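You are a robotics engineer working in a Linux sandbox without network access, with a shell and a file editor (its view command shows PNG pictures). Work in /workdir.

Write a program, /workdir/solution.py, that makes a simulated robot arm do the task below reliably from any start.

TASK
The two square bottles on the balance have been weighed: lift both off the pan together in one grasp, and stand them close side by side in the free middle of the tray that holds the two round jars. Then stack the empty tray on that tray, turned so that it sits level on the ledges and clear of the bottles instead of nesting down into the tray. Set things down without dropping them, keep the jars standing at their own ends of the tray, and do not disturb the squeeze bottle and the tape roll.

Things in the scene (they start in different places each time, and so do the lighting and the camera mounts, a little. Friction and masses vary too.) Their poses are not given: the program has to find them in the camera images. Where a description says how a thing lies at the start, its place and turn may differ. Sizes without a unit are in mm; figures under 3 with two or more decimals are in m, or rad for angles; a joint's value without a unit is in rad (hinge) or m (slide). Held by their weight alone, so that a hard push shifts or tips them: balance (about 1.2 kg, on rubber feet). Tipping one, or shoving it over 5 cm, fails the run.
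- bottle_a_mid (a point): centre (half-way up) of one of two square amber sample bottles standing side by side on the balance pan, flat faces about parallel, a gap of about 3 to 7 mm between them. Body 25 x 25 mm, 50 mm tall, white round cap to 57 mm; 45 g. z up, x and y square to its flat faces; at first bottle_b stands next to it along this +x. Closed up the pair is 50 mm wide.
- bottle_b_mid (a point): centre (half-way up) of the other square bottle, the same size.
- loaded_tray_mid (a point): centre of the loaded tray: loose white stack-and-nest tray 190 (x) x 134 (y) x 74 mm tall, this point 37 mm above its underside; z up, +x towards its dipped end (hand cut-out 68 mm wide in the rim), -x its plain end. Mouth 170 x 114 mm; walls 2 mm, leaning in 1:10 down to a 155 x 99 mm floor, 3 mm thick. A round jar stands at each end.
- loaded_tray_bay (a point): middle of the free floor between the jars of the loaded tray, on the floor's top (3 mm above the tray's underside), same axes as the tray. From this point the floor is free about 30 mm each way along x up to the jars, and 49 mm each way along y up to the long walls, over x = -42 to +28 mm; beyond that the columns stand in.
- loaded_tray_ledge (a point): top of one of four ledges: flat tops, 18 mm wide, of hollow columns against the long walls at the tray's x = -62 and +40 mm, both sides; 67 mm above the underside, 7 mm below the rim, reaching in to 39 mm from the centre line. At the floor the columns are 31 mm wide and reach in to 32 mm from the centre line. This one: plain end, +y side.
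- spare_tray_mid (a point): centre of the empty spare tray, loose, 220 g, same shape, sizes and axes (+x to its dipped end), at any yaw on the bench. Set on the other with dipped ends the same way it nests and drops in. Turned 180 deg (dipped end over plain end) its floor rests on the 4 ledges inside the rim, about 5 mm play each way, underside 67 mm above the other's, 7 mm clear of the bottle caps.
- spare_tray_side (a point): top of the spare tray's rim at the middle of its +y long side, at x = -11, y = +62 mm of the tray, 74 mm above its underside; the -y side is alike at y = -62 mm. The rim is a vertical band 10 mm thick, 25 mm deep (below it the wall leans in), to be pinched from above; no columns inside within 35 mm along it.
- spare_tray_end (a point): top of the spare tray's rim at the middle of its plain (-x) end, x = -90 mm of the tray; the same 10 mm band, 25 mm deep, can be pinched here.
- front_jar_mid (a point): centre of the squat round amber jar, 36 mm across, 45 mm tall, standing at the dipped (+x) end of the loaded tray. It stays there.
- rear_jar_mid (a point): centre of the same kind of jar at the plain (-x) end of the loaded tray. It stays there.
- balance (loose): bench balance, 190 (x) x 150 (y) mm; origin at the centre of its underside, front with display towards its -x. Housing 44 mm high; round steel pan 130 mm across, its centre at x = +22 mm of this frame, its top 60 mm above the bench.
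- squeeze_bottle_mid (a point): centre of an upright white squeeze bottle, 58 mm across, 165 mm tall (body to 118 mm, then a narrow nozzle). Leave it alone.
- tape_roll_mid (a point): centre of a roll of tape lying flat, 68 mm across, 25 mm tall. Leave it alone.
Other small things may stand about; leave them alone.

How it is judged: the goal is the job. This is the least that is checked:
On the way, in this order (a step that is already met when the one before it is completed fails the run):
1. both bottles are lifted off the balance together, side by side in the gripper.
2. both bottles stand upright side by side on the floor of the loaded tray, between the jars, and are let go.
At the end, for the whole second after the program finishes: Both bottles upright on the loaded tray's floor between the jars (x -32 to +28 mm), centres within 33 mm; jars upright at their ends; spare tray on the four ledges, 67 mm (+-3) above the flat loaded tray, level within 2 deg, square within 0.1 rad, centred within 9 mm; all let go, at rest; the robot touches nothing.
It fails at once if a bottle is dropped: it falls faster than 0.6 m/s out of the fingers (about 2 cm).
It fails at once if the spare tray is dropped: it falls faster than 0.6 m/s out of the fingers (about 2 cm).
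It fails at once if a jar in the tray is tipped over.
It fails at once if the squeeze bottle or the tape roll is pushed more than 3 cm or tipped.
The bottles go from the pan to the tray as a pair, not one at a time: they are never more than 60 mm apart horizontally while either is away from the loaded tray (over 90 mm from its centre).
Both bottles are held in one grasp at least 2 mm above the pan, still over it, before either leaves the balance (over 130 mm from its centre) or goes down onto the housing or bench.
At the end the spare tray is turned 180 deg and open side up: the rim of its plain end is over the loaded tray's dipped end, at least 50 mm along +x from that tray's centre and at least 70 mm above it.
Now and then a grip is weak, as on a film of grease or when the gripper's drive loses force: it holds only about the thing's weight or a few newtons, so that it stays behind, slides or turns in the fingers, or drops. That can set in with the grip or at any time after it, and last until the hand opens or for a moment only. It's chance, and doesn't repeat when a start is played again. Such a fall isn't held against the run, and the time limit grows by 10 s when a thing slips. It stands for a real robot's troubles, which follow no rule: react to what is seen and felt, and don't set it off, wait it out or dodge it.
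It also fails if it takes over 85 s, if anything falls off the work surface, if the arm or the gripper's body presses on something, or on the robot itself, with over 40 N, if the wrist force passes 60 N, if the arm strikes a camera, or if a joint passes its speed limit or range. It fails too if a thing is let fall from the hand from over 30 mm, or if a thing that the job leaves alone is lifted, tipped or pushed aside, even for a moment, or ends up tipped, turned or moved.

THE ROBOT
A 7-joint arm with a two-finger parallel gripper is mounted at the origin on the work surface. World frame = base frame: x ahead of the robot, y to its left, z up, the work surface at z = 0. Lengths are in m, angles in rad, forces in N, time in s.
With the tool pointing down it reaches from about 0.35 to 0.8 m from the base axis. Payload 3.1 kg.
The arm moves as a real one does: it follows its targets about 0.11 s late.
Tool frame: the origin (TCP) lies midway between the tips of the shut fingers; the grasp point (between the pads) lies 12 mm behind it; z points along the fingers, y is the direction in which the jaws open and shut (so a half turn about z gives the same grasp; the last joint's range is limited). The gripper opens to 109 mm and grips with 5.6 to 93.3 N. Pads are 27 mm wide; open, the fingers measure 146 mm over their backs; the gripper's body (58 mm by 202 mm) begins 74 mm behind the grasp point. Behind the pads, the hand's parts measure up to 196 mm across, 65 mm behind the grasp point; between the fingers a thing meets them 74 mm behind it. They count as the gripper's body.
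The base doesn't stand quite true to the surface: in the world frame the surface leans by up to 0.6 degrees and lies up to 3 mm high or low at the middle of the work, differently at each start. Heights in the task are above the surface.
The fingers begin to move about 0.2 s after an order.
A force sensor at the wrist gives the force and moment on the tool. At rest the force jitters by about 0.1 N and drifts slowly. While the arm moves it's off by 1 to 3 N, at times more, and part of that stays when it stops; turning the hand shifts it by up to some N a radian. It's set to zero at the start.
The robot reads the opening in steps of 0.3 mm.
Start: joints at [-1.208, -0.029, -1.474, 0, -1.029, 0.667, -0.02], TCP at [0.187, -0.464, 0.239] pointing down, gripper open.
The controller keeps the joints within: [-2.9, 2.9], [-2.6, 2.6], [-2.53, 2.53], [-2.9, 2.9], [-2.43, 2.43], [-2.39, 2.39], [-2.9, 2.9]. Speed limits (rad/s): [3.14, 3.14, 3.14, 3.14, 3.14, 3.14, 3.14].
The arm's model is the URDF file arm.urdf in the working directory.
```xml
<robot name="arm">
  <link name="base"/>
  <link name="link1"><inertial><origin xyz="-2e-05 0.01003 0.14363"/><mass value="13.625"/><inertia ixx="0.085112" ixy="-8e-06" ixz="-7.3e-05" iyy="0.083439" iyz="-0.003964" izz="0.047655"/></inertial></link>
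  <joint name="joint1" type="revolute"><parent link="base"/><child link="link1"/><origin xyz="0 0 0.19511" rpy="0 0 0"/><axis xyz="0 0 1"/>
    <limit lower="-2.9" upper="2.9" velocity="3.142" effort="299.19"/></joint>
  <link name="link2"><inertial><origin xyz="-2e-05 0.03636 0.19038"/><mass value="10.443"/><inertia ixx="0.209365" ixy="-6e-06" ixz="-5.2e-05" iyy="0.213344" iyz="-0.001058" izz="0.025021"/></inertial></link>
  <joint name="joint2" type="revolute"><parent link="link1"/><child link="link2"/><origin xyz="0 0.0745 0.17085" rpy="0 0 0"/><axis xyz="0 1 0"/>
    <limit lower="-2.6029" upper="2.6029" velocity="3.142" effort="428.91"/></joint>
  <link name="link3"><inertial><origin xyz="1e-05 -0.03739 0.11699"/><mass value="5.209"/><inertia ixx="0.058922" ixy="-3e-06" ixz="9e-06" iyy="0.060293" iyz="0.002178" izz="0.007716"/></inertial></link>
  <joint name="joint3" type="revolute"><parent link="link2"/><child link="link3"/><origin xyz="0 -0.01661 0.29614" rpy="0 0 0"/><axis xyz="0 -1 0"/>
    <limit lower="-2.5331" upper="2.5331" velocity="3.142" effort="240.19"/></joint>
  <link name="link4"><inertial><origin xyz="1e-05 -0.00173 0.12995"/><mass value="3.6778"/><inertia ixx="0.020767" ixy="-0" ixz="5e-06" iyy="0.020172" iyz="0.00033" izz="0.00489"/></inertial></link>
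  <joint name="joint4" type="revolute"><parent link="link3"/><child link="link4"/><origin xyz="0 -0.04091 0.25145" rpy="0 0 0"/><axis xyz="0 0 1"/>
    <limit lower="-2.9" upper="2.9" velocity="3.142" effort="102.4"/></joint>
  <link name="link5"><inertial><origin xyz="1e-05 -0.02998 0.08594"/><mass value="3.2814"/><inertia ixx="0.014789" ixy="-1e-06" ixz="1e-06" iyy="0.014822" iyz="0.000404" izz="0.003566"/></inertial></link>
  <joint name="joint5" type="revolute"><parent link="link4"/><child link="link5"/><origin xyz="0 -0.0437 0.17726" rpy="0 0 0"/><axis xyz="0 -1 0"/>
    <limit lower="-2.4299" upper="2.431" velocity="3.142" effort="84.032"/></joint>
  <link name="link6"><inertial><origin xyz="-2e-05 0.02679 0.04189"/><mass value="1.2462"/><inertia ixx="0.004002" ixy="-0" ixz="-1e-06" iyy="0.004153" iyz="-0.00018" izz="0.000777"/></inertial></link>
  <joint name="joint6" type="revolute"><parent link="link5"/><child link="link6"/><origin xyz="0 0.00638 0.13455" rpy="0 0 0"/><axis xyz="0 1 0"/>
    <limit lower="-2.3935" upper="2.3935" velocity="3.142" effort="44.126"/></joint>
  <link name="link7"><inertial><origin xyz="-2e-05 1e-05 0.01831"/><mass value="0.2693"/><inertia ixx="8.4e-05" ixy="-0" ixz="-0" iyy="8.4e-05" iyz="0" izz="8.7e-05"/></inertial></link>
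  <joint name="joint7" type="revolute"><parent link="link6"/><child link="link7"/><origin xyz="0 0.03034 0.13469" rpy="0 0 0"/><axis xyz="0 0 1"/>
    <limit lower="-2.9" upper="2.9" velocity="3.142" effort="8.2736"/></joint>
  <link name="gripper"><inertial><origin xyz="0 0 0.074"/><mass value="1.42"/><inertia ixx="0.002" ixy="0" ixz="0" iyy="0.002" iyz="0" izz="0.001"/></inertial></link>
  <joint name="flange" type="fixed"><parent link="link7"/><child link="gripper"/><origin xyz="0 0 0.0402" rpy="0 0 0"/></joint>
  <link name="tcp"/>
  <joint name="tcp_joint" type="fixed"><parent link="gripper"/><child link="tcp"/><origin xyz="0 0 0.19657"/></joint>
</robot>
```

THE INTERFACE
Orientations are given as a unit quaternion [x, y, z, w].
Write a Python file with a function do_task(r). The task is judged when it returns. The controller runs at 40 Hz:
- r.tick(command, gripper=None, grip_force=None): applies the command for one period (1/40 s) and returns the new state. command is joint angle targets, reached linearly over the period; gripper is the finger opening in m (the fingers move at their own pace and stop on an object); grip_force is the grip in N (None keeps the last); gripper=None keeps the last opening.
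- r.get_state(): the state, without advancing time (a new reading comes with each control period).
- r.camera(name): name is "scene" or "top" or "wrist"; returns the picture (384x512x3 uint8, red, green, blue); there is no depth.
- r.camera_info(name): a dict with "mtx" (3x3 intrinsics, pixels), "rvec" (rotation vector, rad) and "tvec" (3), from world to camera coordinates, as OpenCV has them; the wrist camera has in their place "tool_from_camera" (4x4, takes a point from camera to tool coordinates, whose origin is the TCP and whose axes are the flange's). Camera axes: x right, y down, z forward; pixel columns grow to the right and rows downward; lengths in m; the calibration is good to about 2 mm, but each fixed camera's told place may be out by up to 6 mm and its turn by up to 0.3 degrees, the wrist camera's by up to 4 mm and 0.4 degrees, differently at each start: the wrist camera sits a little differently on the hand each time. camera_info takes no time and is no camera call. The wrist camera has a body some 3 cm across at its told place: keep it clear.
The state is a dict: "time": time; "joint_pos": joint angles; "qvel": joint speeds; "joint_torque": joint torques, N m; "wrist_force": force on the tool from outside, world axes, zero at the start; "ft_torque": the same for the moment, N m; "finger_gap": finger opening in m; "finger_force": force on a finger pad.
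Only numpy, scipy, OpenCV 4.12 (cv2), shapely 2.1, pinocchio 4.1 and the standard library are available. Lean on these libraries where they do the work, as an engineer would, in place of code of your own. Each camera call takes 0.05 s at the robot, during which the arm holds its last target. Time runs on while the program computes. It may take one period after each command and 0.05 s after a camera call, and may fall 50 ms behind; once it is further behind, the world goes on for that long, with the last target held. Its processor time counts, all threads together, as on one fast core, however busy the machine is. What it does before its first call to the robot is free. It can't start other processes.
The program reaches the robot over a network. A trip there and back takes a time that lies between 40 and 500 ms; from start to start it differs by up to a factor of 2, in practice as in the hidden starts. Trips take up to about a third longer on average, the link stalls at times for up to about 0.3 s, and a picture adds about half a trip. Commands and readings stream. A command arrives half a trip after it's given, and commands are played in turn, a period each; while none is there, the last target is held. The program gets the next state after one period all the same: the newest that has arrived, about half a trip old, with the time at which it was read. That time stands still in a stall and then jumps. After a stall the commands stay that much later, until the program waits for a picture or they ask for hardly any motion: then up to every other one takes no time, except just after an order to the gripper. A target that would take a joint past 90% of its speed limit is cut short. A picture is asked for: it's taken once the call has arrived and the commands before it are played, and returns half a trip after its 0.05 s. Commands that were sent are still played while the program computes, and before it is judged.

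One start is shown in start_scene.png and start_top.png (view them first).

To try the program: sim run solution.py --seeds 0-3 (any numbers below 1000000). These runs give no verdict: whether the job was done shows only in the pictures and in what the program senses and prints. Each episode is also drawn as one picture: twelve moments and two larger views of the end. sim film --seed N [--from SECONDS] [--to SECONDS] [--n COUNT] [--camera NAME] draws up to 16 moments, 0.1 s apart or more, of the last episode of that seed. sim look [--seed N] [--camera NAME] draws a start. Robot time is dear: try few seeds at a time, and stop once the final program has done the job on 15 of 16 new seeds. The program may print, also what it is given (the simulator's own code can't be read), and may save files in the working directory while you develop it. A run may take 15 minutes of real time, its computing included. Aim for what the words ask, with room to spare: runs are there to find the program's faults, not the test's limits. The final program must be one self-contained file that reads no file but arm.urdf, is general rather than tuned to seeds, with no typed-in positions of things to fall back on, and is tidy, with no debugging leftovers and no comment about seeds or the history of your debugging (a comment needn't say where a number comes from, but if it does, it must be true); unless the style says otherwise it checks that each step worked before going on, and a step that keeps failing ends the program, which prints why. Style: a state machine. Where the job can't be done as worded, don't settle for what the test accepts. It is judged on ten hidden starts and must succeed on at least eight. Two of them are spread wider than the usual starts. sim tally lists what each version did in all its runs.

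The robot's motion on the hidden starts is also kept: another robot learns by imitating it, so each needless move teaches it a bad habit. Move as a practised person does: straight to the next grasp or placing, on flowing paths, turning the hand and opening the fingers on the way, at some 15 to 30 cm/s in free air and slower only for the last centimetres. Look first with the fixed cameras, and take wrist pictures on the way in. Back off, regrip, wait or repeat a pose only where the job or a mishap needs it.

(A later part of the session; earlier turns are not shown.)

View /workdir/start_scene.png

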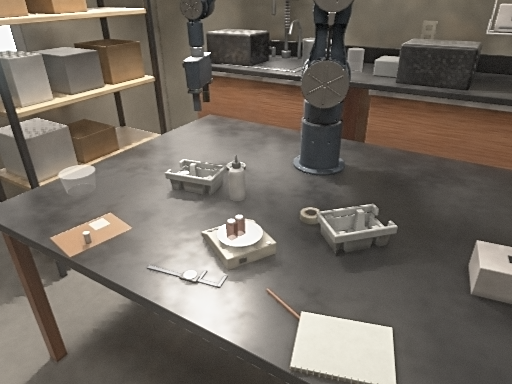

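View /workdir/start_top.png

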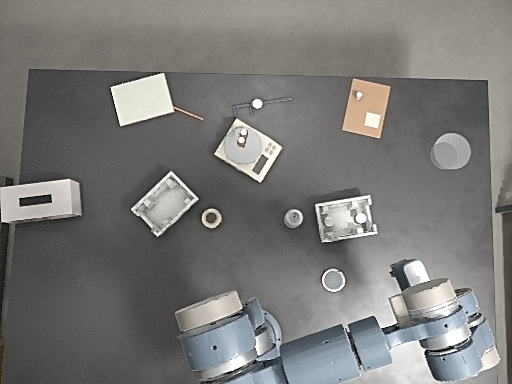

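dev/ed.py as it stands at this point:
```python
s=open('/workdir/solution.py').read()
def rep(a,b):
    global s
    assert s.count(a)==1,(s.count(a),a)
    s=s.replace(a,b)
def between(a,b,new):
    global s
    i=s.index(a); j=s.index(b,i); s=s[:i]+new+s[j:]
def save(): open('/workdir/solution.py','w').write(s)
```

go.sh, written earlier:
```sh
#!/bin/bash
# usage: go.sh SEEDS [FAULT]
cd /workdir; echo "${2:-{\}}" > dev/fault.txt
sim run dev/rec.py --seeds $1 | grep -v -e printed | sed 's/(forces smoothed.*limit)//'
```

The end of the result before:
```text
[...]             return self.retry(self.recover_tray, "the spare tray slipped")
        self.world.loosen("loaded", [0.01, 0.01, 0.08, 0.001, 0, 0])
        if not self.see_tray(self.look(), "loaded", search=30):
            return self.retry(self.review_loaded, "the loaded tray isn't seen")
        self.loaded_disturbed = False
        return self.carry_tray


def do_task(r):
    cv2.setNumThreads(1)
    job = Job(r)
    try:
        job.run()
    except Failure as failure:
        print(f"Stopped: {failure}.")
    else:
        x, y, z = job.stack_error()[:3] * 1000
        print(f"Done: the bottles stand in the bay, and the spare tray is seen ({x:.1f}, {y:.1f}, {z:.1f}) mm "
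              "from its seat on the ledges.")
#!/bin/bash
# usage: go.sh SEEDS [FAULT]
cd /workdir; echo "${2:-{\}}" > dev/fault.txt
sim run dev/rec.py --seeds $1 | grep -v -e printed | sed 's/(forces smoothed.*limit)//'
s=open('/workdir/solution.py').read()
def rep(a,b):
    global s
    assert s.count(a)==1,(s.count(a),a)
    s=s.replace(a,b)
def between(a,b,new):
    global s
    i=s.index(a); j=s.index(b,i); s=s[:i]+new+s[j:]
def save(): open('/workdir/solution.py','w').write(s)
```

```bash
cd /workdir && sed -n 330,420p solution.py
```

```bash
cd /workdir && sed -n 988,1032p solution.py; cat dev/t_survey.py
```

```text
    def match_scores(self, image, model, poses):
        """How well a model lies on an image's edges, the hand's left out, at each of many poses."""
        field = gradient_field(image) * (self.uncovered(self.hand) > 0)[..., None]
        pixels, normals = self.project_edges(np.vstack([moved(model, pose) for pose in poses]))
        slopes = sample(field, pixels.reshape(len(poses), -1, 2))
        return np.abs((slopes * normals.reshape(slopes.shape)).sum(axis=2)).mean(axis=1)

    def greenness(self):
        """An image in which the finger pads are bright, however they are lit."""
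        red, green, blue = cv2.split(self.image.astype(np.float32))
        return cv2.GaussianBlur(8 * green - 4 * (red + blue), (0, 0), 0.8)

    def paleness(self):
        """An image in which amber glass is dark, however it is lit."""
        red, green, _ = cv2.split(self.image.astype(np.float32))
        return cv2.GaussianBlur(np.minimum(4 * (green - red), 10), (0, 0), 0.6)


class Finder:
    """Finds a flat outline anywhere on the bench by correlating it with a plan view."""
    CELL, ORIGIN, SHAPE = 0.004, np.array([0.0, -0.8]), (400, 256)

    def __init__(self, model, yaws):
        self.height, self.yaws, self.spectra = model[:, 2].mean(), yaws, []
        for yaw in yaws:
            turned = moved(model, flat(0, 0, yaw))
            cells = np.round(turned[:, :2] / self.CELL).astype(int)
            template = np.zeros((*self.SHAPE, 2), np.float32)
            np.add.at(template, (cells[:, 1], cells[:, 0]), np.c_[-turned[:, 4], turned[:, 3]] / len(model))
            self.spectra.append(cv2.dft(template))
        self.places = np.dstack(np.meshgrid(*map(np.arange, self.SHAPE[::-1]))) * self.CELL + self.ORIGIN
        radius = np.linalg.norm(self.places, axis=2)
        self.outside = (radius < WORK_RADII[0]) | (radius > WORK_RADII[1])

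    def search(self, view, count, apart):
        """The best `count` matches, at least `apart` from each other, as (score, x, y, yaw)."""
        plan = sample(view.grey, view.project(np.dstack([self.places, np.full(self.SHAPE, self.height)]))[0])
        spectrum = cv2.dft(gradient_field(plan, 0.7))
        best, best_yaw = np.zeros(self.SHAPE, np.float32), np.zeros(self.SHAPE, np.float32)
        for yaw, template in zip(self.yaws, self.spectra):
            score = cv2.idft(cv2.mulSpectrums(spectrum, template, 0, conjB=True), flags=cv2.DFT_SCALE)[..., 0]
            best_yaw[score > best] = yaw
            np.maximum(best, score, out=best)
        best[self.outside] = 0
        found = []
        for _ in range(count):
            cell = np.unravel_index(best.argmax(), best.shape)
            found.append((best[cell], *self.places[cell], best_yaw[cell]))
            cv2.circle(best, (int(cell[1]), int(cell[0])), round(apart / self.CELL), 0, -1)
        return found


def nudges(xs, ys):
    return [frame(shift) for shift in corners(xs, ys, [0])]


def ledge_evidence(view, pose):
    """How clearly a tray's ledges show where `pose` puts them. They tell its two ends apart."""
    slack = (-0.002, 0, 0.002)
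    return view.best_strength(LEDGES, [pose @ n for n in nudges(slack, slack)])


def jar_evidence(view, pose):
    """How clearly a round lid shows at each end of a tray."""
    lid = circle(JAR_TOP, JAR_RADIUS - 0.001)
    shifts = nudges(np.linspace(-0.006, 0.006, 5), np.linspace(-0.009, 0.009, 7))
    return np.mean([view.best_strength(lid, [pose @ flat(x, 0, 0) @ n for n in shifts]) for x in (JAR_X, -JAR_X)])


def squeeze_evidence(top, scene, x, y):
    """How much a round thing is like the squeeze bottle: white from above, with tall upright sides."""
    ring = apply(flat(x, y, 0), circle(SQUEEZE_SHOULDER, SQUEEZE_RADIUS - 0.006)[:, :3])
    red, _, blue = sample(top.image, top.project(ring)[0]).mean(axis=0)
    facing = flat(x, y, np.arctan2(y - scene.pose[1, 3], x - scene.pose[0, 3]))
    r, low, high = SQUEEZE_RADIUS, 0.06, 0.105
    sides = np.vstack([line((0, -r, low), (0, -r, high)), line((0, r, high), (0, r, low))])
    upright = scene.best_strength(sides, [facing @ n for n in nudges([0], np.linspace(-0.021, 0.021, 15))])
    return 0.3 * upright - 2 * (red - blue) / (red + blue)


def find_caps(view, base, radius, apart):
    """The best pair of white caps on amber bottles on the frame `base`, at most `apart`; or None."""
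    cell = 0.001
    axis = np.arange(-radius, radius + cell / 2, cell)
    places = apply(base, np.dstack([*np.meshgrid(axis, axis), np.full((len(axis),) * 2, CAP_TOP)]))
    plan = sample(view.image, view.project(places)[0]).astype(np.float32)
    r = np.hypot(*np.mgrid[-16:17, -16:17]) * cell
    disc, ring = r < CAP_RADIUS - 0.002, (r > CAP_RADIUS + 0.001) & (r < CAP_RADIUS + 0.005)
    amber = (plan[..., 0] - plan[..., 1] - 4).clip(0, 25)
    score = cv2.filter2D(plan[..., 2] - 4 * amber, -1, disc / disc.sum() - ring / ring.sum())
    peaks = np.argwhere((score == cv2.dilate(score, np.ones((9, 9)))) & (score > 30))
```

```text
                                               hand_places(self.stack_pose() @ grip)):
                crowding = self.crowding(take, RIM_OPEN, around) + self.crowding(put, RIM_OPEN, around)
                options.append((cost + 1.5 * blind + self.turning(take, put) + crowding, grip, take))
        _, self.grip, take = min(options, key=lambda option: option[0])
        return take

    # ------------------------------------------------------------ seeing

    def look(self):
        """Take a wrist picture, and correct the camera's mounting from the pads in it."""
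        view, sway = self.arm.wrist_picture()
        self.world.start("sway", np.zeros(6), np.repeat([1, 2], 3) * (0.0003 + 0.2 * sway))
        view.pose = self.world.camera(view)
        self.world.fit_pads(view)
        return view

    def stand_bottles(self, points, height):
        for name, point in zip(BOTTLES, apply(np.linalg.inv(self.world.bench()), points)):
            self.world.stand(name, point[0], point[1], 0.0, height, spread=0.003)

    def stand_tray(self, top, name, x, y, yaw):
        if ledge_evidence(top, flat(x, y, yaw + np.pi)) > ledge_evidence(top, flat(x, y, yaw)):
            yaw += np.pi
        self.world.stand(name, x, y, yaw)
        return self.world.fit_standing(top, [name], TRAY, reaches=(2, 2, 1.5), need=0.25)

    def see_balance(self, view):
        """Refine the balance's place from a wrist picture; the bottles' rough places go along with it."""
        on_pan = apply(np.linalg.inv(self.pan_pose()), self.bottle_feet())
        self.world.fit_standing(view, ["balance"], HOUSING, search=22)
        self.stand_bottles(apply(self.pan_pose(), on_pan), PAN_TOP)

    def see_bottles(self, view):
        """Refine the standing bottles' places from a wrist picture."""
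        for name in BOTTLES:
            self.world.set_yaw(name, heading(view.tool))
        return self.world.fit_standing(view, BOTTLES, BOTTLE, image=view.paleness(), search=10)

    def seek_bottles(self, view):
        """Look for the bottles standing anywhere on the pan, or near where they were expected."""
        expected = self.pair_pose()
        on_pan = self.world[BOTTLES[0]][3] > BALANCE_FRONT
        floor = self.world.bench() @ frame((*expected[:2, 3], TRAY_FLOOR))
        for base in (self.pan_pose(), floor) if on_pan else (floor,):
            caps = find_caps(view, base, PAN_RADIUS, 0.06)
import sys,pickle,time; sys.path.insert(0,'.')
from solution import *
d=pickle.load(open('data/p1.pkl','rb')); cv2.setNumThreads(1)
class R:
    def get_state(s): return dict(d['log'][0][1])
    def camera(s,n): return cv2.imread(f'data/look/{n}_{s.k}.png')[...,::-1].copy()
    def camera_info(s,n): return d[n+'_info']
Job.look=lambda s:None
r=R(); j=Job(r); tiles=[]
for k in range(int(sys.argv[1]),int(sys.argv[2])):
    r.k=k; j.world=World(); j.setbacks.clear(); t=time.process_time(); nx=j.survey(); t=time.process_time()-t
    v=j.arm.picture('top'); im=v.image.copy(); W=j.world; sc=j.arm.picture('scene')
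    if nx.__name__!='reach_bottles': print(k,'FAIL'); continue
    print(k,round(t,2),[round(float(ledge_evidence(v,W.pose(n))-ledge_evidence(v,W.pose(n)@FLIPS[1])),2) for n in('loaded','spare')],[(round(float(m[0]),2),round(float(squeeze_evidence(v,sc,*m[1:3])),2)) for m in j.squeeze_finder.search(v,3,.04)])
    P=lambda n,p:tuple(v.project(apply(W.pose(n),p),W.camera(v))[0].round().astype(int).tolist())
    for n,c in(('loaded',(255,0,0)),('spare',(0,0,255))): cv2.line(im,P(n,[0,0,.07]),P(n,[.07,0,.07]),c,1)
    cv2.circle(im,P('squeeze',[0,0,.118]),12,(0,255,0)); cv2.line(im,*[P(n,[0,0,.057]) for n in BOTTLES],(255,0,255))
    tiles.append(im[95:270,100:420])
cv2.imwrite('/tmp/m.png',np.vstack([np.hstack(tiles[i:i+6]) for i in range(0,len(tiles)//6*6,6)])[...,::-1])
```

```bash
cd /workdir && cp solution.py dev/sol_before_colour.py && cat > /tmp/e.py <<'E'
import sys; sys.path.insert(0,'dev')
from ed import *
rep("cv2.GaussianBlur(8 * green - 4 * (red + blue), (0, 0), 0.8)","cv2.GaussianBlur(24 * green - 12 * (red + blue), (0, 0), 1.6)")
rep('''"""An image in which amber glass is dark, however it is lit."""''','''"""An image in which amber glass is dark, mostly by its colour, so that shadows count for little."""''')
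rep("cv2.GaussianBlur(np.minimum(4 * (green - red), 10), (0, 0), 0.6)","cv2.GaussianBlur(np.minimum(4 * (green - red), 10) + 0.25 * self.grey, (0, 0), 0.6)")
save()
E
python /tmp/e.py; python dev/t_survey.py 0 48 | grep -c FAIL; cp /tmp/m.png /tmp/m0.png; cat dev/replay.py; ls data | head -80; dev/go.sh 106
```

```text
0
"""Replays the pictures of a recorded run through the current code (motion is open loop), draws the fits."""
import sys,pickle,time; sys.path.insert(0,'.'); sys.path.insert(0,'dev')
import solution as S
from solution import *
from plot import plot
np.set_printoptions(precision=1,suppress=True,linewidth=200)
n=int(sys.argv[1]); ev,marks=pickle.load(open(f'data/run_{n:03d}.pkl','rb'))
class End(Exception): pass
class R:
    i=0;st=None
    def tick(s,*a,**k):
        if s.i<len(ev) and ev[s.i][0]=='tick': s.st=ev[s.i][2]; s.i+=1
        return s.st
    def get_state(s):
        if ev[s.i][0]=='state': s.st=ev[s.i][2]; s.i+=1
        return s.st
    def camera(s,nm):
        while s.i<len(ev) and not(ev[s.i][0]=='cam' and ev[s.i][1]==nm): s.i+=1
        if s.i>=len(ev): raise End
        s.i+=1; return ev[s.i-1][2]
    def camera_info(s,nm):
        if s.i<len(ev) and ev[s.i][0]=='info': s.i+=1
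        return next(e[2] for e in ev if e[0]=='info' and e[1]==nm)
r=R(); ims={}
wp=Arm.wrist_picture
def wp2(a):
    while r.i<len(ev) and ev[r.i][0]=='tick': a.state=r.tick()
    return wp(a)
Arm.wrist_picture=wp2
fit=World.fit
def fit2(w,view,names,edges,covers=(),image=None,**k):
    if image is not None: k['image']=image
    t=time.process_time(); ok=fit(w,view,names,edges,covers,**k); t=time.process_time()-t
    if view.name!='wrist': return ok
    im=ims.setdefault(id(view),(view,cv2.resize(view.image,None,fx=1.5,fy=1.5,interpolation=cv2.INTER_CUBIC)))[1]
    M=edges(w.mean); M=M[view.visible(M,covers)]
    if len(M)==0: print('   nothing visible',names); return ok
    p,nn=view.project_edges(M); o,f=find_edges(k.get('image',view.grey),p,nn,2,k.get('either',False)); g=f&(abs(o)<.9)
    for a,b in zip(p,g): cv2.circle(im,tuple((a*1.5+.25).round().astype(int).tolist()),1,(0,220,0) if b else (255,0,0),-1)
    print(f'   {len(ims)} {names} ok={ok:.2f} n={len(M)} {t*1e3:.0f}ms',*[w[x]*1e3 for x in names or ['wrist']],'bench',w['bench']*1e3)
    return ok
World.fit=fit2
try:
    j=Job(r); st=j.survey
    while st: print(st.__name__); st=st()
except (End,Failure) as e: print('end',e)
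T=[v[1][:480] for v in ims.values()]; T+=[T[0]*0]*(-len(T)%2)
cv2.imwrite('/tmp/m.png',np.vstack([np.hstack(T[i:i+2]) for i in range(0,len(T),2)])[...,::-1])
L=[e for e in ev if e[0]=='tick']
if len(sys.argv)>2: L=[e for e in L if float(sys.argv[2])<e[2]['time']<float(sys.argv[3])]
t=np.array([e[2]['time'] for e in L]); P=np.array([j.arm.tool_pose(e[2]['joint_pos'])[:3,3] for e in L]); C=np.array([j.arm.tool_pose(e[1][0])[:3,3] for e in L])
plot([('F',[e[2]['wrist_force'] for e in L]),('M',[e[2]['ft_torque'] for e in L]),('gap',[(e[2]['finger_gap'],e[1][1]) for e in L]),('ff',[e[2]['finger_force'] for e in L]),('z',np.c_[P[:,2],C[:,2]]),('speed',np.r_[0,np.linalg.norm(np.diff(P,axis=0),axis=1)/np.maximum(np.diff(t),.02)])],t,marks=marks,H=190)
look
p0_0.pkl
p1.pkl
p2_0.pkl
run_000.pkl
run_001.pkl
run_002.pkl
run_111786.pkl
run_154423.pkl
run_156424.pkl
run_178261.pkl
run_198204.pkl
run_203589.pkl
run_222380.pkl
run_239045.pkl
run_267040.pkl
run_288796.pkl
run_374703.pkl
run_390345.pkl
run_406047.pkl
run_416226.pkl
run_440773.pkl
run_452595.pkl
run_455496.pkl
run_489487.pkl
run_580001.pkl
run_641796.pkl
run_661694.pkl
run_686995.pkl
run_689791.pkl
run_727409.pkl
run_822052.pkl
run_962580.pkl
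seed 106: ran (19.92 s, 0.2 s of it while the program computed)
  peaks : {'wrist_N': 7.2, 'joint_speed': 0.37}
    rec 659787 
      held 0.002 [([-1.0, 0.0, 1.0], 0.016), ([-2.5, -0.0, 0.7], 0.001)]
      touch 0.4
      bay [[-1.9, 13.9, 2.9], [-3.2, -10.8, 2.9]]
      held 0.002 [([0.3, -0.3, -0.8], 0.001)]
      touch 0.1
      stack [0.3, -1.0, 0.3] [0.27, -0.11]
    Done grip [-3.0, -62.0] minff [20, 60]
seed 106 drawn, picture: /workdir/pics/film_46_106.png
1 run
```

```bash
cd /workdir && for f in data/run_*.pkl; do n=$(basename $f .pkl); n=${n#run_}; echo "$n: $(python dev/replay.py $((10#$n)) 2>&1 | grep -e 'bottle' -e 'end' -e 'ok=0.00' | grep -e ok= -e '^end' | sed 's/ n=.*//; s/\[.bottle_a.*bottle_b.\]//; s/(.bottle_a.*bottle_b.)/B/; s/\[.slip_bottle.*_b.\]/H/' | tr -s ' ' | tr '\n' ';')"; done
```

View /workdir/pics/film_46_106.png

```text
000:  4 B ok=0.00;end the bottles aren't seen standing near each other, after 4 tries;
001: end the bottles aren't seen standing near each other, after 4 tries;
002: end the bottles aren't seen standing near each other, after 4 tries;
111786:  2 B ok=0.94; 3 H ok=1.00; 4 B ok=1.00;
154423: end the bottles aren't seen standing near each other, after 4 tries;
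156424:  2 B ok=0.81; 3 H ok=0.90; 4 [] ok=0.00; 4 B ok=0.76;end ;
178261: end the bottles aren't seen standing near each other, after 4 tries;
198204: end the bottles aren't seen standing near each other, after 4 tries;
203589:  2 B ok=0.89; 3 B ok=0.50; 4 B ok=0.00; 5 B ok=0.00; 6 B ok=0.00; 7 B ok=0.52; 8 B ok=0.00;end the bottles aren't seen where they were expected, after 4 tries;
222380: end the bottles aren't seen standing near each other, after 4 tries;
239045: end the bottles aren't seen standing near each other, after 4 tries;
267040: end the bottles aren't seen standing near each other, after 4 tries;
288796:  2 B ok=0.74; 3 H ok=1.00; 4 B ok=0.51; 6 ['slip_spare'] ok=0.00; 6 ['slip_spare'] ok=0.00; 7 ['spare'] ok=0.00; 7 ['spare'] ok=0.00; 7 ['spare'] ok=0.00; 7 ['spare'] ok=0.00;
374703:  2 B ok=1.00; 3 H ok=1.00; 4 B ok=0.76; 8 [] ok=0.00;
390345:  2 B ok=1.00; 3 [] ok=0.00; 3 B ok=0.50; 4 B ok=0.55; 5 B ok=0.00; 6 B ok=0.00;end ;
406047:  2 B ok=1.00; 3 H ok=1.00; 4 B ok=0.56;
416226: end the bottles aren't seen standing near each other, after 4 tries;
440773:  2 B ok=1.00; 3 [] ok=0.00; 3 B ok=0.78; 4 [] ok=0.00; 4 B ok=1.00; 5 H ok=1.00; 6 B ok=0.53;
452595:  2 B ok=0.94; 3 H ok=1.00; 4 B ok=0.94; 5 B ok=0.96; 6 H ok=0.92; 7 B ok=0.57;
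455496:  2 B ok=0.83; 3 H ok=1.00; 4 B ok=0.69;end ;
489487:  5 [] ok=0.00; 6 [] ok=0.00;end the bottles aren't seen where they were expected, after 4 tries;
580001:  2 B ok=0.94; 3 [] ok=0.00; 3 B ok=0.00; 4 B ok=0.00; 5 B ok=0.00; 6 B ok=0.00;end ;
641796: end the bottles aren't seen standing near each other, after 4 tries;
659787:  2 B ok=0.89; 3 H ok=0.73; 4 B ok=0.93;
661694: end the bottles aren't seen where they were expected, after 4 tries;
686995:  2 B ok=1.00; 3 B ok=0.92; 4 B ok=0.87; 5 H ok=0.57; 6 B ok=0.97;
689791:  2 B ok=0.89; 3 H ok=1.00; 4 B ok=0.96; 6 ['slip_spare'] ok=0.00; 6 ['slip_spare'] ok=0.00;
727409: end the bottles aren't seen standing near each other, after 4 tries;
822052:  2 [] ok=0.00; 2 B ok=0.85; 3 H ok=1.00; 4 B ok=0.97;
962580:  4 B ok=0.00;end the bottles aren't seen standing near each other, after 4 tries;
```

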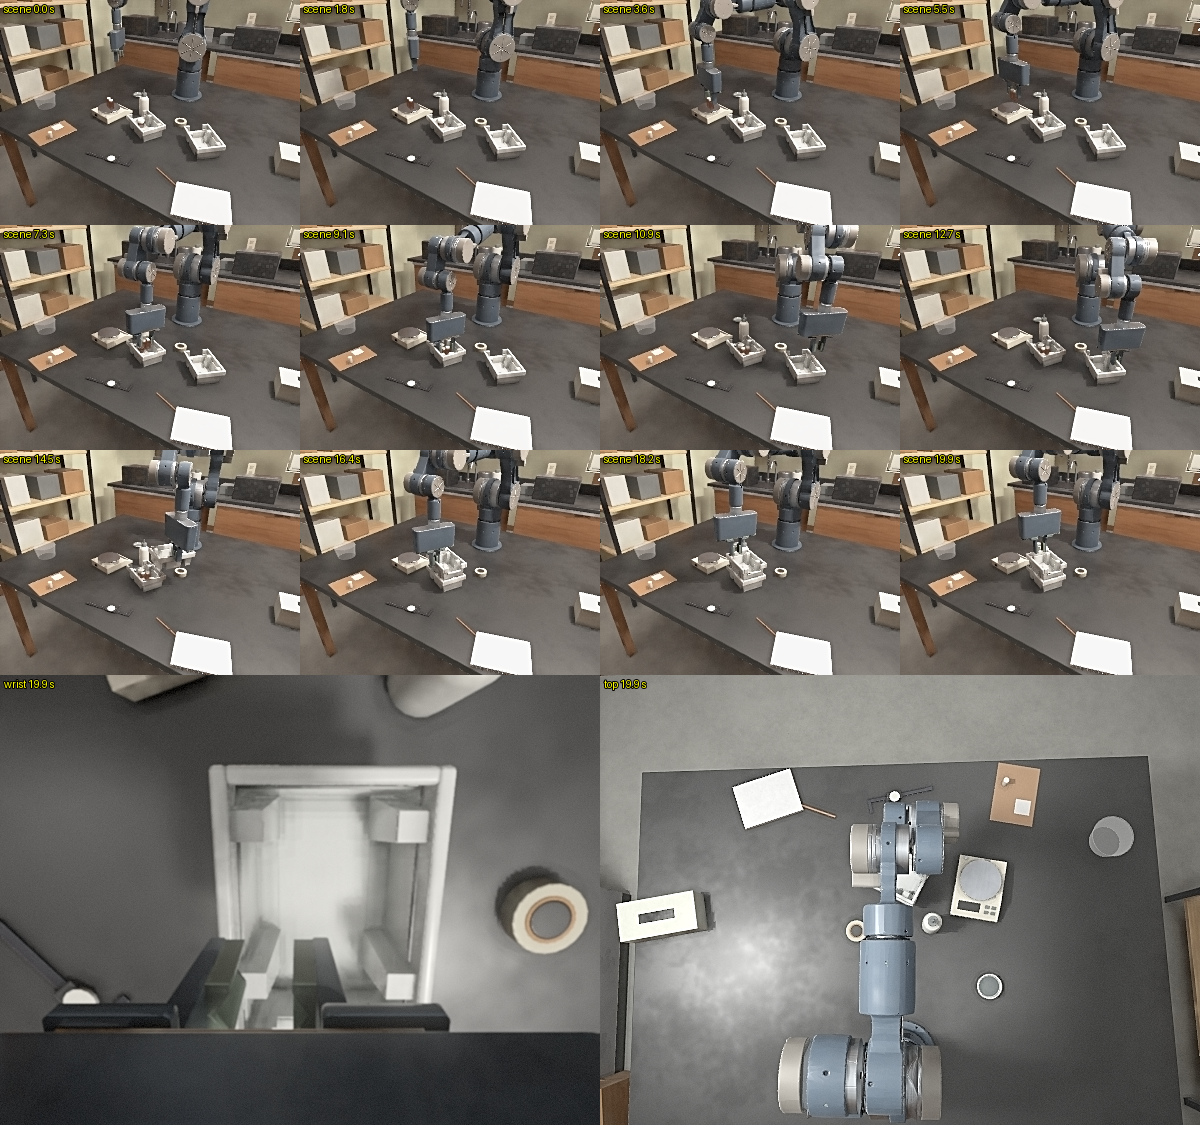

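```bash
cd /workdir && cp solution.py /tmp/new.py; run(){ for n in 111786 156424 288796 374703 406047 440773 452595 455496 659787 686995 689791 822052; do echo "$n: $(python dev/replay.py $n 2>&1 | grep -e 'bottle' -e 'end' -e 'ok=0.00' | grep -e ok= -e '^end' | sed 's/ n=.*//; s/(.bottle_a.*bottle_b.)/B/; s/\[.slip_bottle.*_b.\]/H/' | tr -s ' ' | tr '\n' ';'|cut -c1-130)"; done; }; cp dev/sol_before_colour.py solution.py; run; cp /tmp/new.py solution.py; echo; run; python dev/replay.py 406047 >/dev/null
```

View /tmp/m.png

```text
111786:  2 B ok=0.73; 3 H ok=1.00; 4 B ok=0.84;
156424:  2 B ok=0.67; 3 H ok=1.00; 4 [] ok=0.00; 4 B ok=0.80;end ;
288796:  2 B ok=0.64; 3 H ok=1.00; 4 B ok=0.51; 6 ['slip_spare'] ok=0.00; 6 ['slip_spare'] ok=0.00; 7 ['spare'] ok=0.00; 7 ['spare'] ok=0.
374703:  2 B ok=0.94; 3 H ok=1.00; 4 B ok=0.82; 8 [] ok=0.00;
406047:  2 B ok=0.83; 3 H ok=1.00; 4 B ok=0.51;
440773:  2 B ok=0.80; 3 [] ok=0.00; 3 B ok=0.73; 4 [] ok=0.00; 4 B ok=0.80; 5 H ok=0.90; 6 B ok=0.43;
452595:  2 B ok=0.78; 3 H ok=1.00; 4 B ok=0.89; 5 B ok=0.89; 6 H ok=1.00; 7 B ok=0.51;
455496:  2 B ok=0.68; 3 [] ok=0.00; 3 H ok=1.00; 4 B ok=0.83; 5 [] ok=0.00;end ;
659787:  2 [] ok=0.00; 2 B ok=0.42; 3 H ok=1.00; 4 B ok=0.87; 6 [] ok=0.00; 7 [] ok=0.00;
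686995:  2 B ok=0.78; 3 B ok=0.83; 4 B ok=0.72; 5 H ok=0.61; 6 B ok=0.84;
689791:  2 B ok=0.78; 3 H ok=1.00; 4 B ok=1.00; 6 ['slip_spare'] ok=0.00; 6 ['slip_spare'] ok=0.00;
822052:  2 [] ok=0.00; 2 B ok=0.71; 3 H ok=0.97; 4 B ok=0.87;

111786:  2 B ok=0.94; 3 H ok=1.00; 4 B ok=1.00;
156424:  2 B ok=0.81; 3 H ok=0.90; 4 [] ok=0.00; 4 B ok=0.76;end ;
288796:  2 B ok=0.74; 3 H ok=1.00; 4 B ok=0.51; 6 ['slip_spare'] ok=0.00; 6 ['slip_spare'] ok=0.00; 7 ['spare'] ok=0.00; 7 ['spare'] ok=0.
374703:  2 B ok=1.00; 3 H ok=1.00; 4 B ok=0.76; 8 [] ok=0.00;
406047:  2 B ok=1.00; 3 H ok=1.00; 4 B ok=0.56;
440773:  2 B ok=1.00; 3 [] ok=0.00; 3 B ok=0.78; 4 [] ok=0.00; 4 B ok=1.00; 5 H ok=1.00; 6 B ok=0.53;
452595:  2 B ok=0.94; 3 H ok=1.00; 4 B ok=0.94; 5 B ok=0.96; 6 H ok=0.92; 7 B ok=0.57;
455496:  2 B ok=0.83; 3 H ok=1.00; 4 B ok=0.69;end ;
659787:  2 B ok=0.89; 3 H ok=0.73; 4 B ok=0.93;
686995:  2 B ok=1.00; 3 B ok=0.92; 4 B ok=0.87; 5 H ok=0.57; 6 B ok=0.97;
689791:  2 B ok=0.89; 3 H ok=1.00; 4 B ok=0.96; 6 ['slip_spare'] ok=0.00; 6 ['slip_spare'] ok=0.00;
822052:  2 [] ok=0.00; 2 B ok=0.85; 3 H ok=1.00; 4 B ok=0.97;
```

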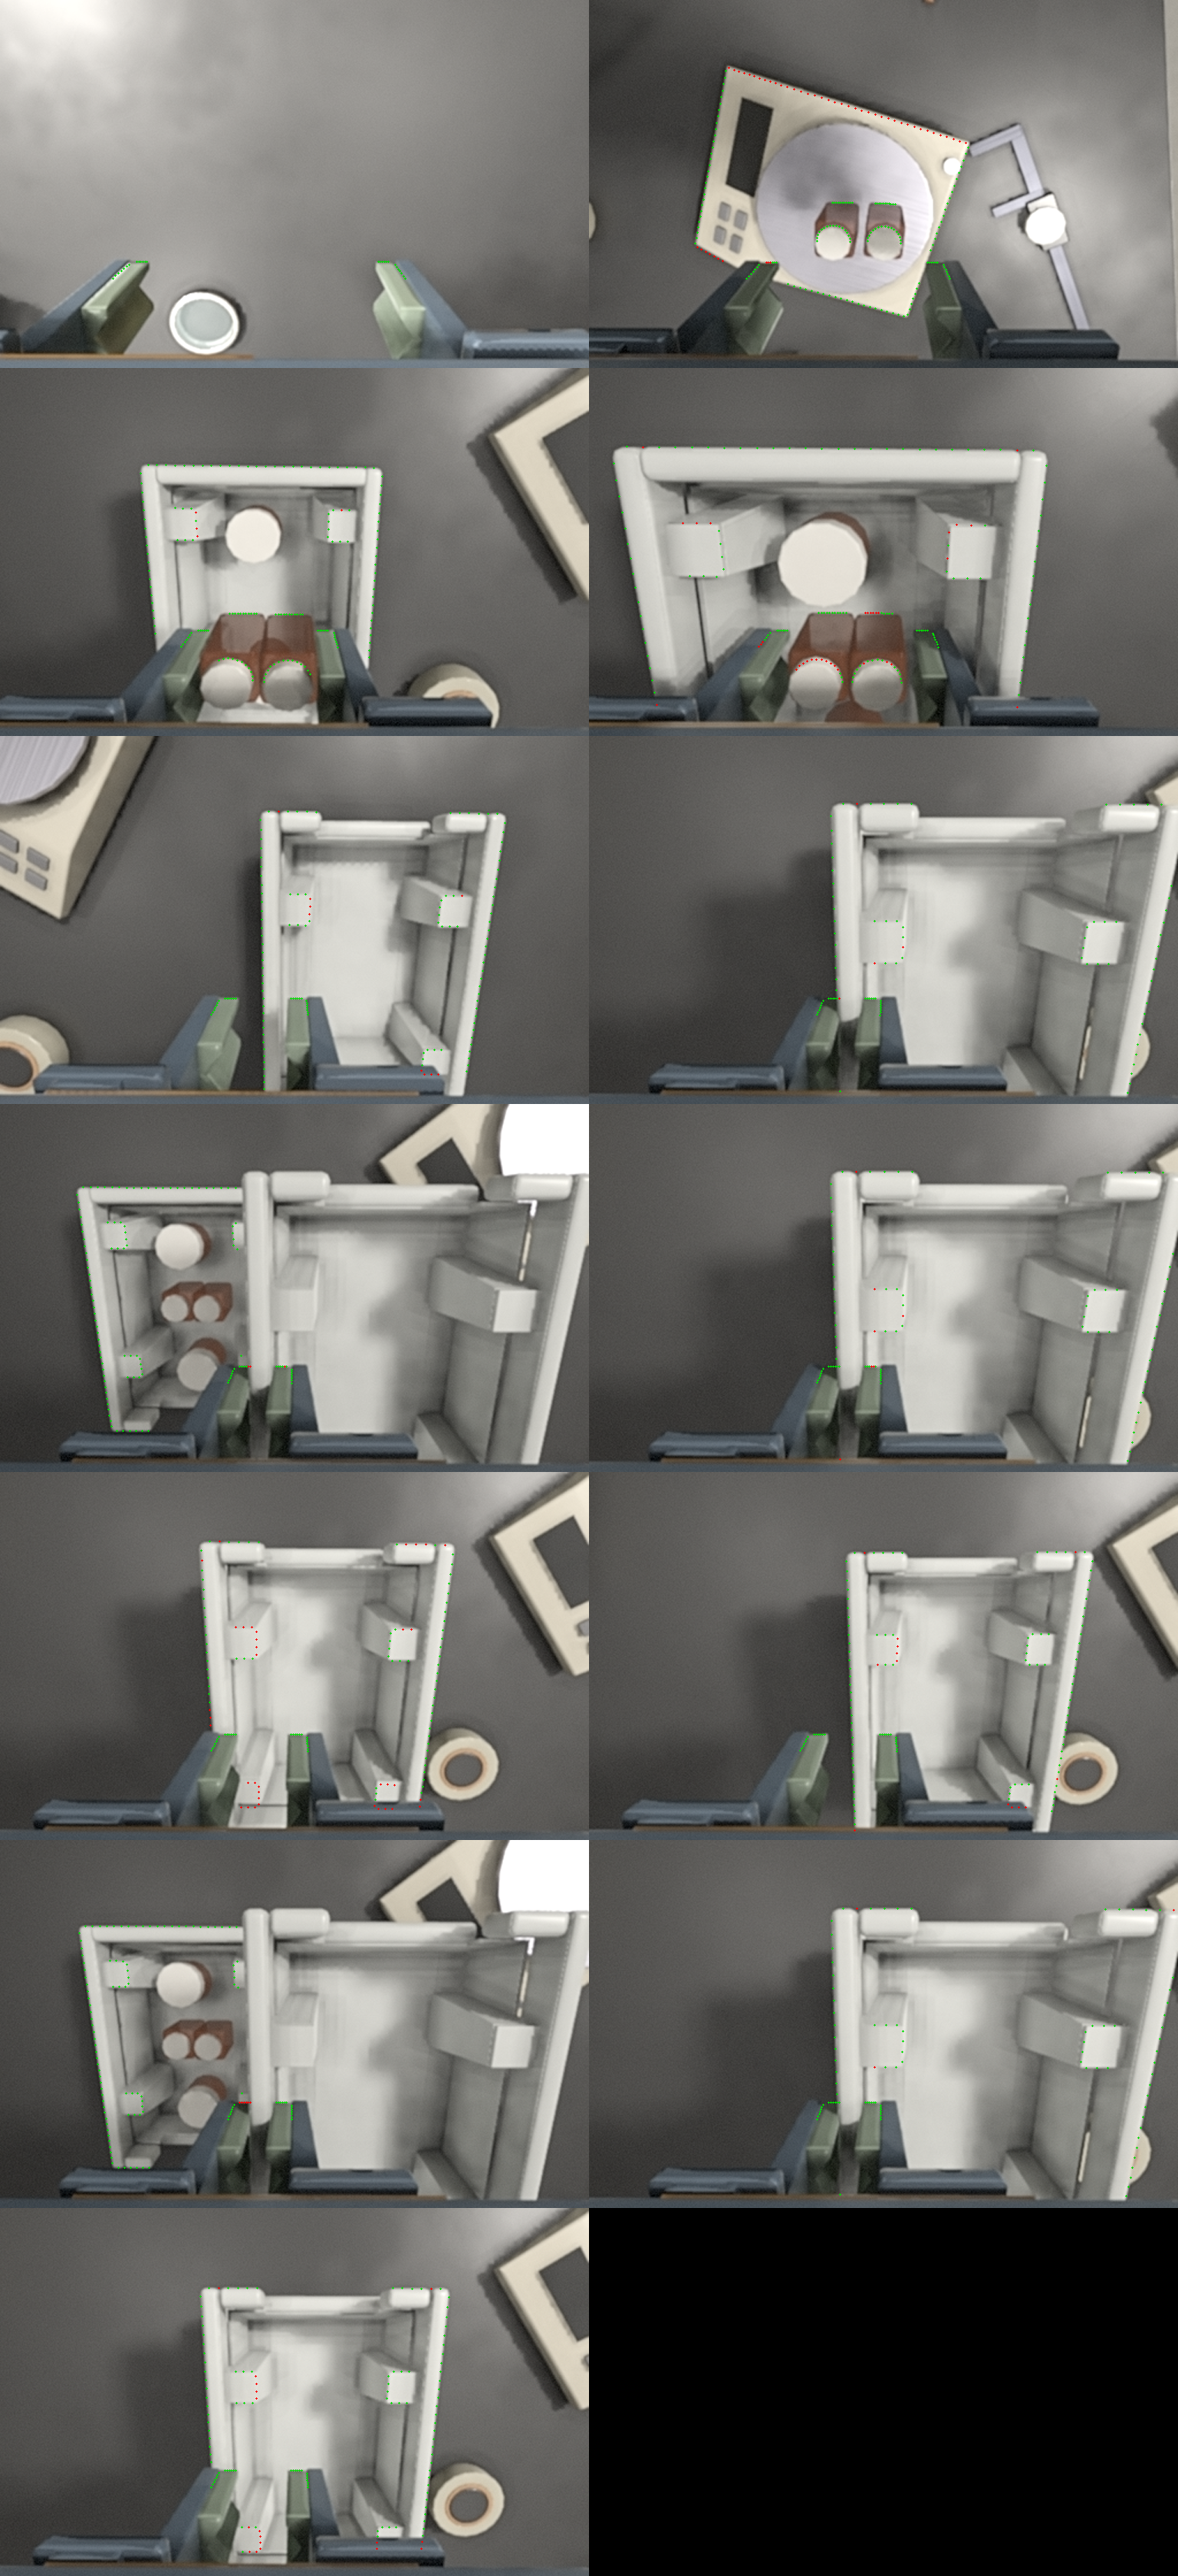

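```bash
cd /workdir && cat > /tmp/e.py <<'E'
import sys; sys.path.insert(0,'dev')
from ed import *
rep("0.0, height, spread=0.003)","0.0, height, spread=0.003, rise=0.001)")
save()
E
python /tmp/e.py; for n in 111786 156424 288796 374703 406047 440773 452595 455496 659787 686995 689791 822052; do echo "$n: $(python dev/replay.py $n 2>&1 | grep -e 'bottle_a' | grep -v slip | grep -e ok= | sed 's/ n=.*ms//; s/(.bottle_a.*bottle_b.)/B/; s/bench.*//' | awk '{print}' | tr -s ' ' | tr '\n' ';'|cut -c1-260)"; done
```

```text
111786:  2 B ok=0.94 [ 458.2 354.1 -2180.5 60. -0. 0. ] [ 432.9 369.4 -2134.6 60. -0. -0. ] ; 4 B ok=1.00 [ 492.8 -221.2 2360.7 3. 0. -0. ] [ 468.2 -232. 2361.6 3. -0. -0. ] ;
156424:  2 B ok=0.79 [ 632.9 -218.9 1605.4 60.1 -0. 0. ] [ 661.3 -218.8 1599.7 60.1 0. 0. ] ; 4 B ok=0.78 [ 525.3 20.9 -2839.1 2.6 -0. -0. ] [ 517.1 44.1 -2837.3 2.7 -0. -0. ] ;
288796:  2 B ok=0.72 [ 660. -249.6 2742.3 59.9 0. -0. ] [ 672.8 -223.8 2685.4 59.9 0. -0. ] ; 4 B ok=0.51 [ 577.1 69.5 2481.2 2.8 0. -0. ] [ 592.7 88.7 2483.6 2.9 0. -0. ] ;
374703:  2 B ok=1.00 [ 583.2 -302.1 2236.6 59.9 -0. -0. ] [ 558. -320.6 2238.6 59.9 0. -0. ] ; 4 B ok=0.82 [ 405.1 172.6 -1844.8 2.6 -0. -0. ] [ 429.2 167.4 -1845.5 2.6 -0. -0. ] ;
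406047:  2 B ok=1.00 [ 670.5 58.9 -1842. 60.1 -0. 0. ] [ 700.2 50.6 -1874.5 59.9 -0. -0. ] ; 4 B ok=0.59 [ 444.7 294.2 -2766.5 2.8 -0. -0. ] [ 453.4 271.4 -2801.1 2.7 0. -0. ] ;
440773:  2 B ok=1.00 [ 662. -76.8 -2923.8 59.8 -0. -0. ] [ 667. -104.6 -2924.2 60. -0. -0. ] ; 3 B ok=0.78 [ 666.9 -102. 3207.8 60.1 -0. 0. ] [ 662. -77.2 3201.4 60.1 -0. -0. ] ; 4 B ok=1.00 [ 665.4 -102.4 -2946.4 60. -0. -0. ] [ 660.7 -77.9 -2942.4 59.9 -0. -0. ] ; 6
452595:  2 B ok=0.94 [ 458.1 354.1 -2168.6 60. -0. -0. ] [ 432.9 369.3 -2138.1 60. -0. -0. ] ; 4 B ok=0.94 [ 459.6 360.4 -2124.6 60.1 -0. -0. ] [ 436.8 370.9 -2128.7 60.1 0. -0. ] ; 5 B ok=0.96 [ 458.8 359.3 -2061.6 60. 0. -0. ] [ 436.2 369.8 -2056.3 60. 0. -0. ] ; 7 
455496:  2 B ok=0.83 [ 413.1 -130. -2702.8 60.1 0. -0. ] [ 426. -156.6 -2740.1 60. -0. -0. ] ; 4 B ok=0.72 [ 501.6 234.1 3149. 2.6 -0. -0. ] [ 500.8 209.5 3138.4 2.7 0. -0. ] ;
659787:  2 B ok=0.89 [ 529.1 -266.1 2715.3 60.1 -0. 0. ] [ 541.5 -239. 2655.8 60.1 0. 0. ] ; 4 B ok=0.93 [ 572.6 -2.4 -2074.4 2.6 -0. -0. ] [ 551.6 10.9 -2084.4 2.6 -0. -0. ] ;
686995:  2 B ok=1.00 [ 529.4 272.2 -1392.6 60. 0. 0. ] [ 558.6 278.8 -1356.7 59.9 -0. 0. ] ; 3 B ok=0.92 [ 518.9 274.4 -1259.1 60.1 0. 0. ] [ 558.9 280.6 -1326.3 60.1 -0. 0. ] ; 4 B ok=0.87 [ 518.8 274.3 -1367.4 60. -0. -0. ] [ 558.5 280.3 -1351.9 60. 0. 0. ] ; 6 B ok
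689791:  2 B ok=0.89 [ 496.2 64.8 1966.4 60.1 -0. 0. ] [ 524. 75.6 1956.9 60.1 0. 0. ] ; 4 B ok=1.00 [ 429.5 323.9 2762.9 2.6 0. -0. ] [ 438. 347.1 2756.2 2.6 0. -0. ] ;
822052:  2 B ok=0.85 [ 608.8 60. -2714. 60. -0. -0. ] [ 597.1 87.8 -2778.1 60. -0. -0. ] ; 4 B ok=1.00 [ 486.6 -336.6 1911.9 2.6 0. -0. ] [ 510.2 -328.6 1918.9 2.7 0. -0. ] ;
```

```bash
cd /workdir && python - <<'E'
import subprocess,cv2,numpy as np
T=[]
for n,k in ((288796,3),(406047,3),(440773,5),(452595,6)):
    subprocess.run(['python','dev/replay.py',str(n)],capture_output=True)
    im=cv2.imread('/tmp/m.png'); t=im[(k//2)*480:(k//2+1)*480,(k%2)*768:(k%2+1)*768]
    T.append(cv2.resize(t[270:480,200:520],None,fx=2.2,fy=2.2,interpolation=cv2.INTER_CUBIC))
cv2.imwrite('/tmp/q.png',np.vstack([np.hstack(T[:2]),np.hstack(T[2:])]))
E
```

View /tmp/q.png

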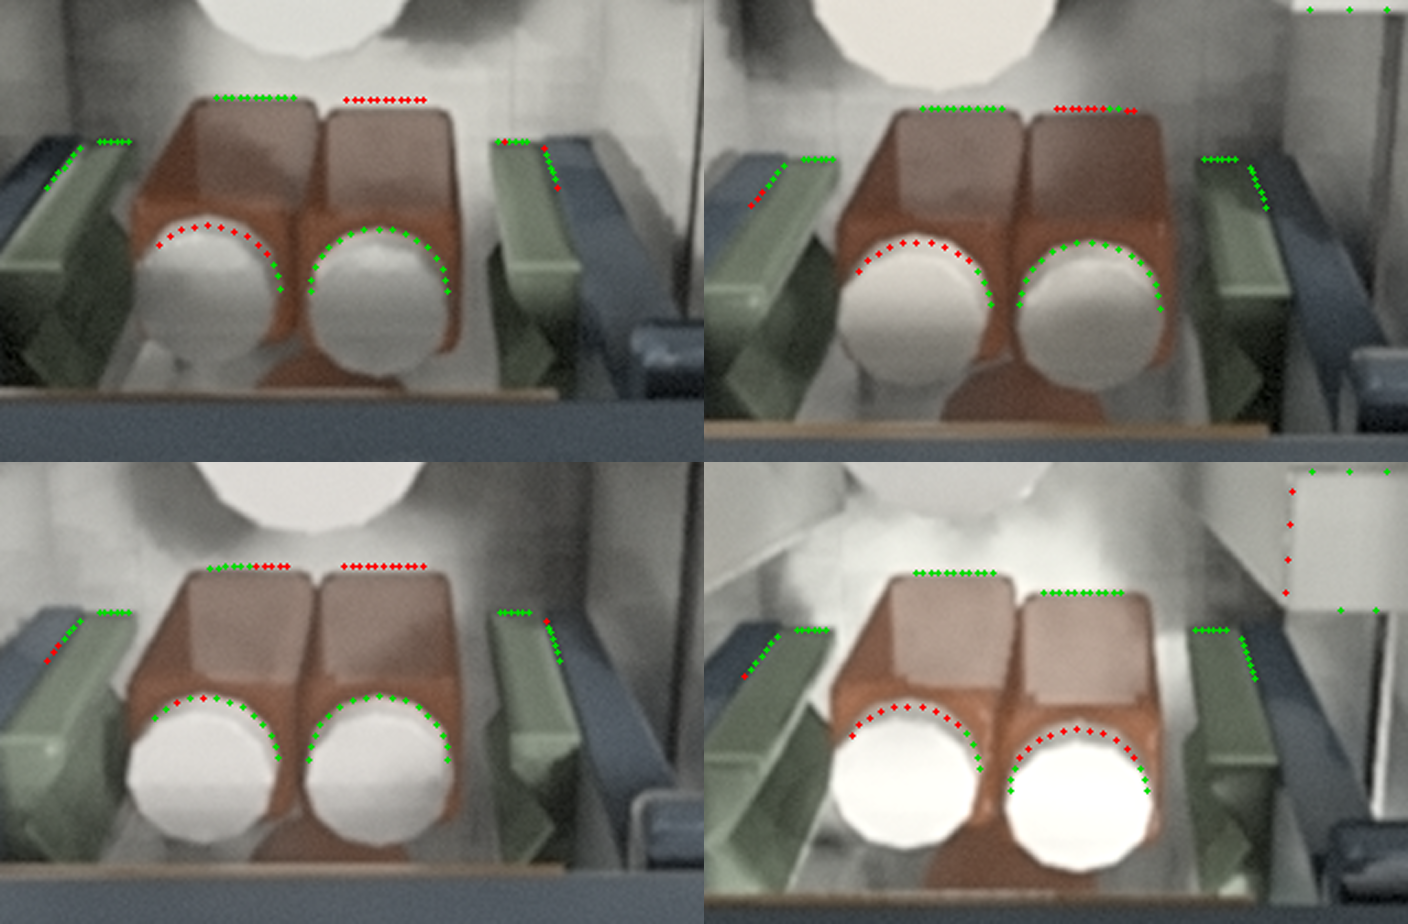

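```bash
cd /workdir && cp /tmp/new.py solution.py && sed 's/^r=R(); ims={}/import os; cz,cr,fx=map(float,os.environ["B"].split()); S.BOTTLE=np.vstack([circle(cz,cr,32)[8:25],line((fx,-0.008,0),(fx,0.008,0),0.0015)]); r=R(); ims={}/; /^T=\[v/,$d' dev/replay.py > dev/replay_b.py; nproc; for B in "0.052 0.0101 -0.0113" "0.051 0.0101 -0.0113" "0.050 0.0101 -0.0113" "0.051 0.0105 -0.0113" "0.052 0.0105 -0.0113" "0.052 0.0101 -0.0108" "0.051 0.0103 -0.0110" "0.052 0.0103 -0.0110"; do ( o=$(for n in 111786 156424 288796 374703 406047 440773 452595 455496 659787 686995 689791 822052; do B="$B" OMP_NUM_THREADS=1 python dev/replay_b.py $n 2>&1 | grep bottle_a | grep -o 'ok=[0-9.]*' | cut -c4-; done | sort -n | awk '{s+=$1; if(NR<=7) l=l" "$1} END{print NR, s/NR, l}'); echo "$B: $o" ) & done; wait
```

```text
4
0.050 0.0101 -0.0113: 43 0.921395  0.52 0.55 0.63 0.78 0.79 0.80 0.83
0.052 0.0103 -0.0110: 43 0.90186  0.51 0.56 0.60 0.65 0.67 0.78 0.78
0.052 0.0105 -0.0113: 43 0.856744  0.51 0.57 0.65 0.66 0.67 0.71 0.71
0.051 0.0103 -0.0110: 44 0.878409  0.00 0.50 0.55 0.56 0.58 0.61 0.70
0.052 0.0101 -0.0108: 43 0.913953  0.53 0.57 0.68 0.71 0.74 0.77 0.78
0.051 0.0101 -0.0113: 43 0.916744  0.51 0.57 0.74 0.74 0.78 0.79 0.83
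0.052 0.0101 -0.0113: 43 0.876512  0.51 0.53 0.56 0.57 0.57 0.69 0.73
0.051 0.0105 -0.0113: 44 0.830455  0.00 0.50 0.55 0.58 0.61 0.69 0.69
```

```bash
cd /workdir && for B in "0.0505 0.0101 -0.0113" "0.050 0.0099 -0.0113" "0.051 0.0099 -0.0113" "0.050 0.0101 -0.0116"; do ( o=$(for n in 111786 156424 288796 374703 406047 440773 452595 455496 659787 686995 689791 822052; do B="$B" OMP_NUM_THREADS=1 python dev/replay_b.py $n 2>&1 | grep bottle_a | grep -o 'ok=[0-9.]*' | cut -c4-; done | sort -n | awk '{s+=$1; if(NR<=7) l=l" "$1} END{print NR, s/NR, l}'); echo "$B: $o" ) & done; wait; for B in "0.052 0.0101 -0.0113" "0.0505 0.0101 -0.0113"; do echo $B; for n in 111786 156424 288796 374703 406047 659787 822052; do B="$B" python dev/replay_b.py $n | grep slip_bottle | sed 's/bench.*//; s/.*ok=/ok=/'; done; done
```

```text
0.0505 0.0101 -0.0113: 43 0.941163  0.61 0.70 0.78 0.83 0.84 0.84 0.86
0.050 0.0101 -0.0116: 43 0.936512  0.57 0.74 0.78 0.79 0.82 0.83 0.86
0.050 0.0099 -0.0113: 43 0.920465  0.61 0.67 0.67 0.78 0.78 0.82 0.84
0.051 0.0099 -0.0113: 43 0.892558  0.51 0.54 0.59 0.61 0.66 0.73 0.74
0.052 0.0101 -0.0113
ok=1.00 n=48 5ms [ 0.5  0.   0.6 -0.1 16.3 -0. ] [-0.5 -0.   0.9 -0.2 14.8  0.1] 
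ok=0.90 n=47 9ms [-0.5  0.1  0.5  0.6 13.3 -0. ] [ 0.  -0.   0.7 -0.3 13.5  0.1] 
ok=1.00 n=48 9ms [ 1.2  0.1  0.5  0.7 23.4  0.1] [-0.7 -0.1  1.2 -0.4 20.4  0.1] 
ok=1.00 n=49 5ms [ 0.9 -0.   0.3 -0.2  8.4 -0. ] [ 0.1  0.1  0.2  0.6  8.4 -0. ] 
ok=1.00 n=48 8ms [-0.1 -0.   0.6 -0.4 10.5 -0. ] [ 0.6  0.1  0.1  1.   8.7 -0. ] 
ok=0.73 n=48 9ms [-1.4  0.   1.   0.1 16.  -0.1] [-2.5 -0.   0.7 -0.3 -0.5  0.1] 
ok=1.00 n=49 5ms [-1.1  0.2  0.9  1.3 19.1 -0.1] [-1.3  0.   0.9  0.4 16.6  0.1] 
0.0505 0.0101 -0.0113
ok=1.00 n=48 11ms [ 0.4 -0.   0.3 -0.1  8.1 -0. ] [-0.6  0.   0.4  0.2  6.7  0.1] 
ok=0.90 n=48 7ms [-0.5  0.1  0.1  0.6  3.9 -0. ] [0.  0.  0.2 0.1 4.1 0.1] 
ok=1.00 n=48 8ms [ 1.   0.1  0.3  0.8 15.3  0.1] [-0.9  0.   0.7  0.2 12.7  0.1] 
ok=1.00 n=49 10ms [ 0.7  0.  -0.2  0.   0.1 -0. ] [-0.   0.1 -0.1  0.7 -0.1 -0. ] 
ok=1.00 n=48 8ms [-0.2  0.   0.1  0.1  1.6 -0. ] [ 0.5  0.1 -0.2  0.9  0.3 -0. ] 
ok=0.92 n=48 9ms [-1.4 -0.   0.7 -0.1  9.  -0.1] [-2.7 -0.   1.  -0.2  7.2  0.2] 
ok=1.00 n=49 8ms [-1.1  0.2  0.5  1.4 11.3 -0.2] [-1.4  0.1  0.4  0.8 10.2  0.1]
```

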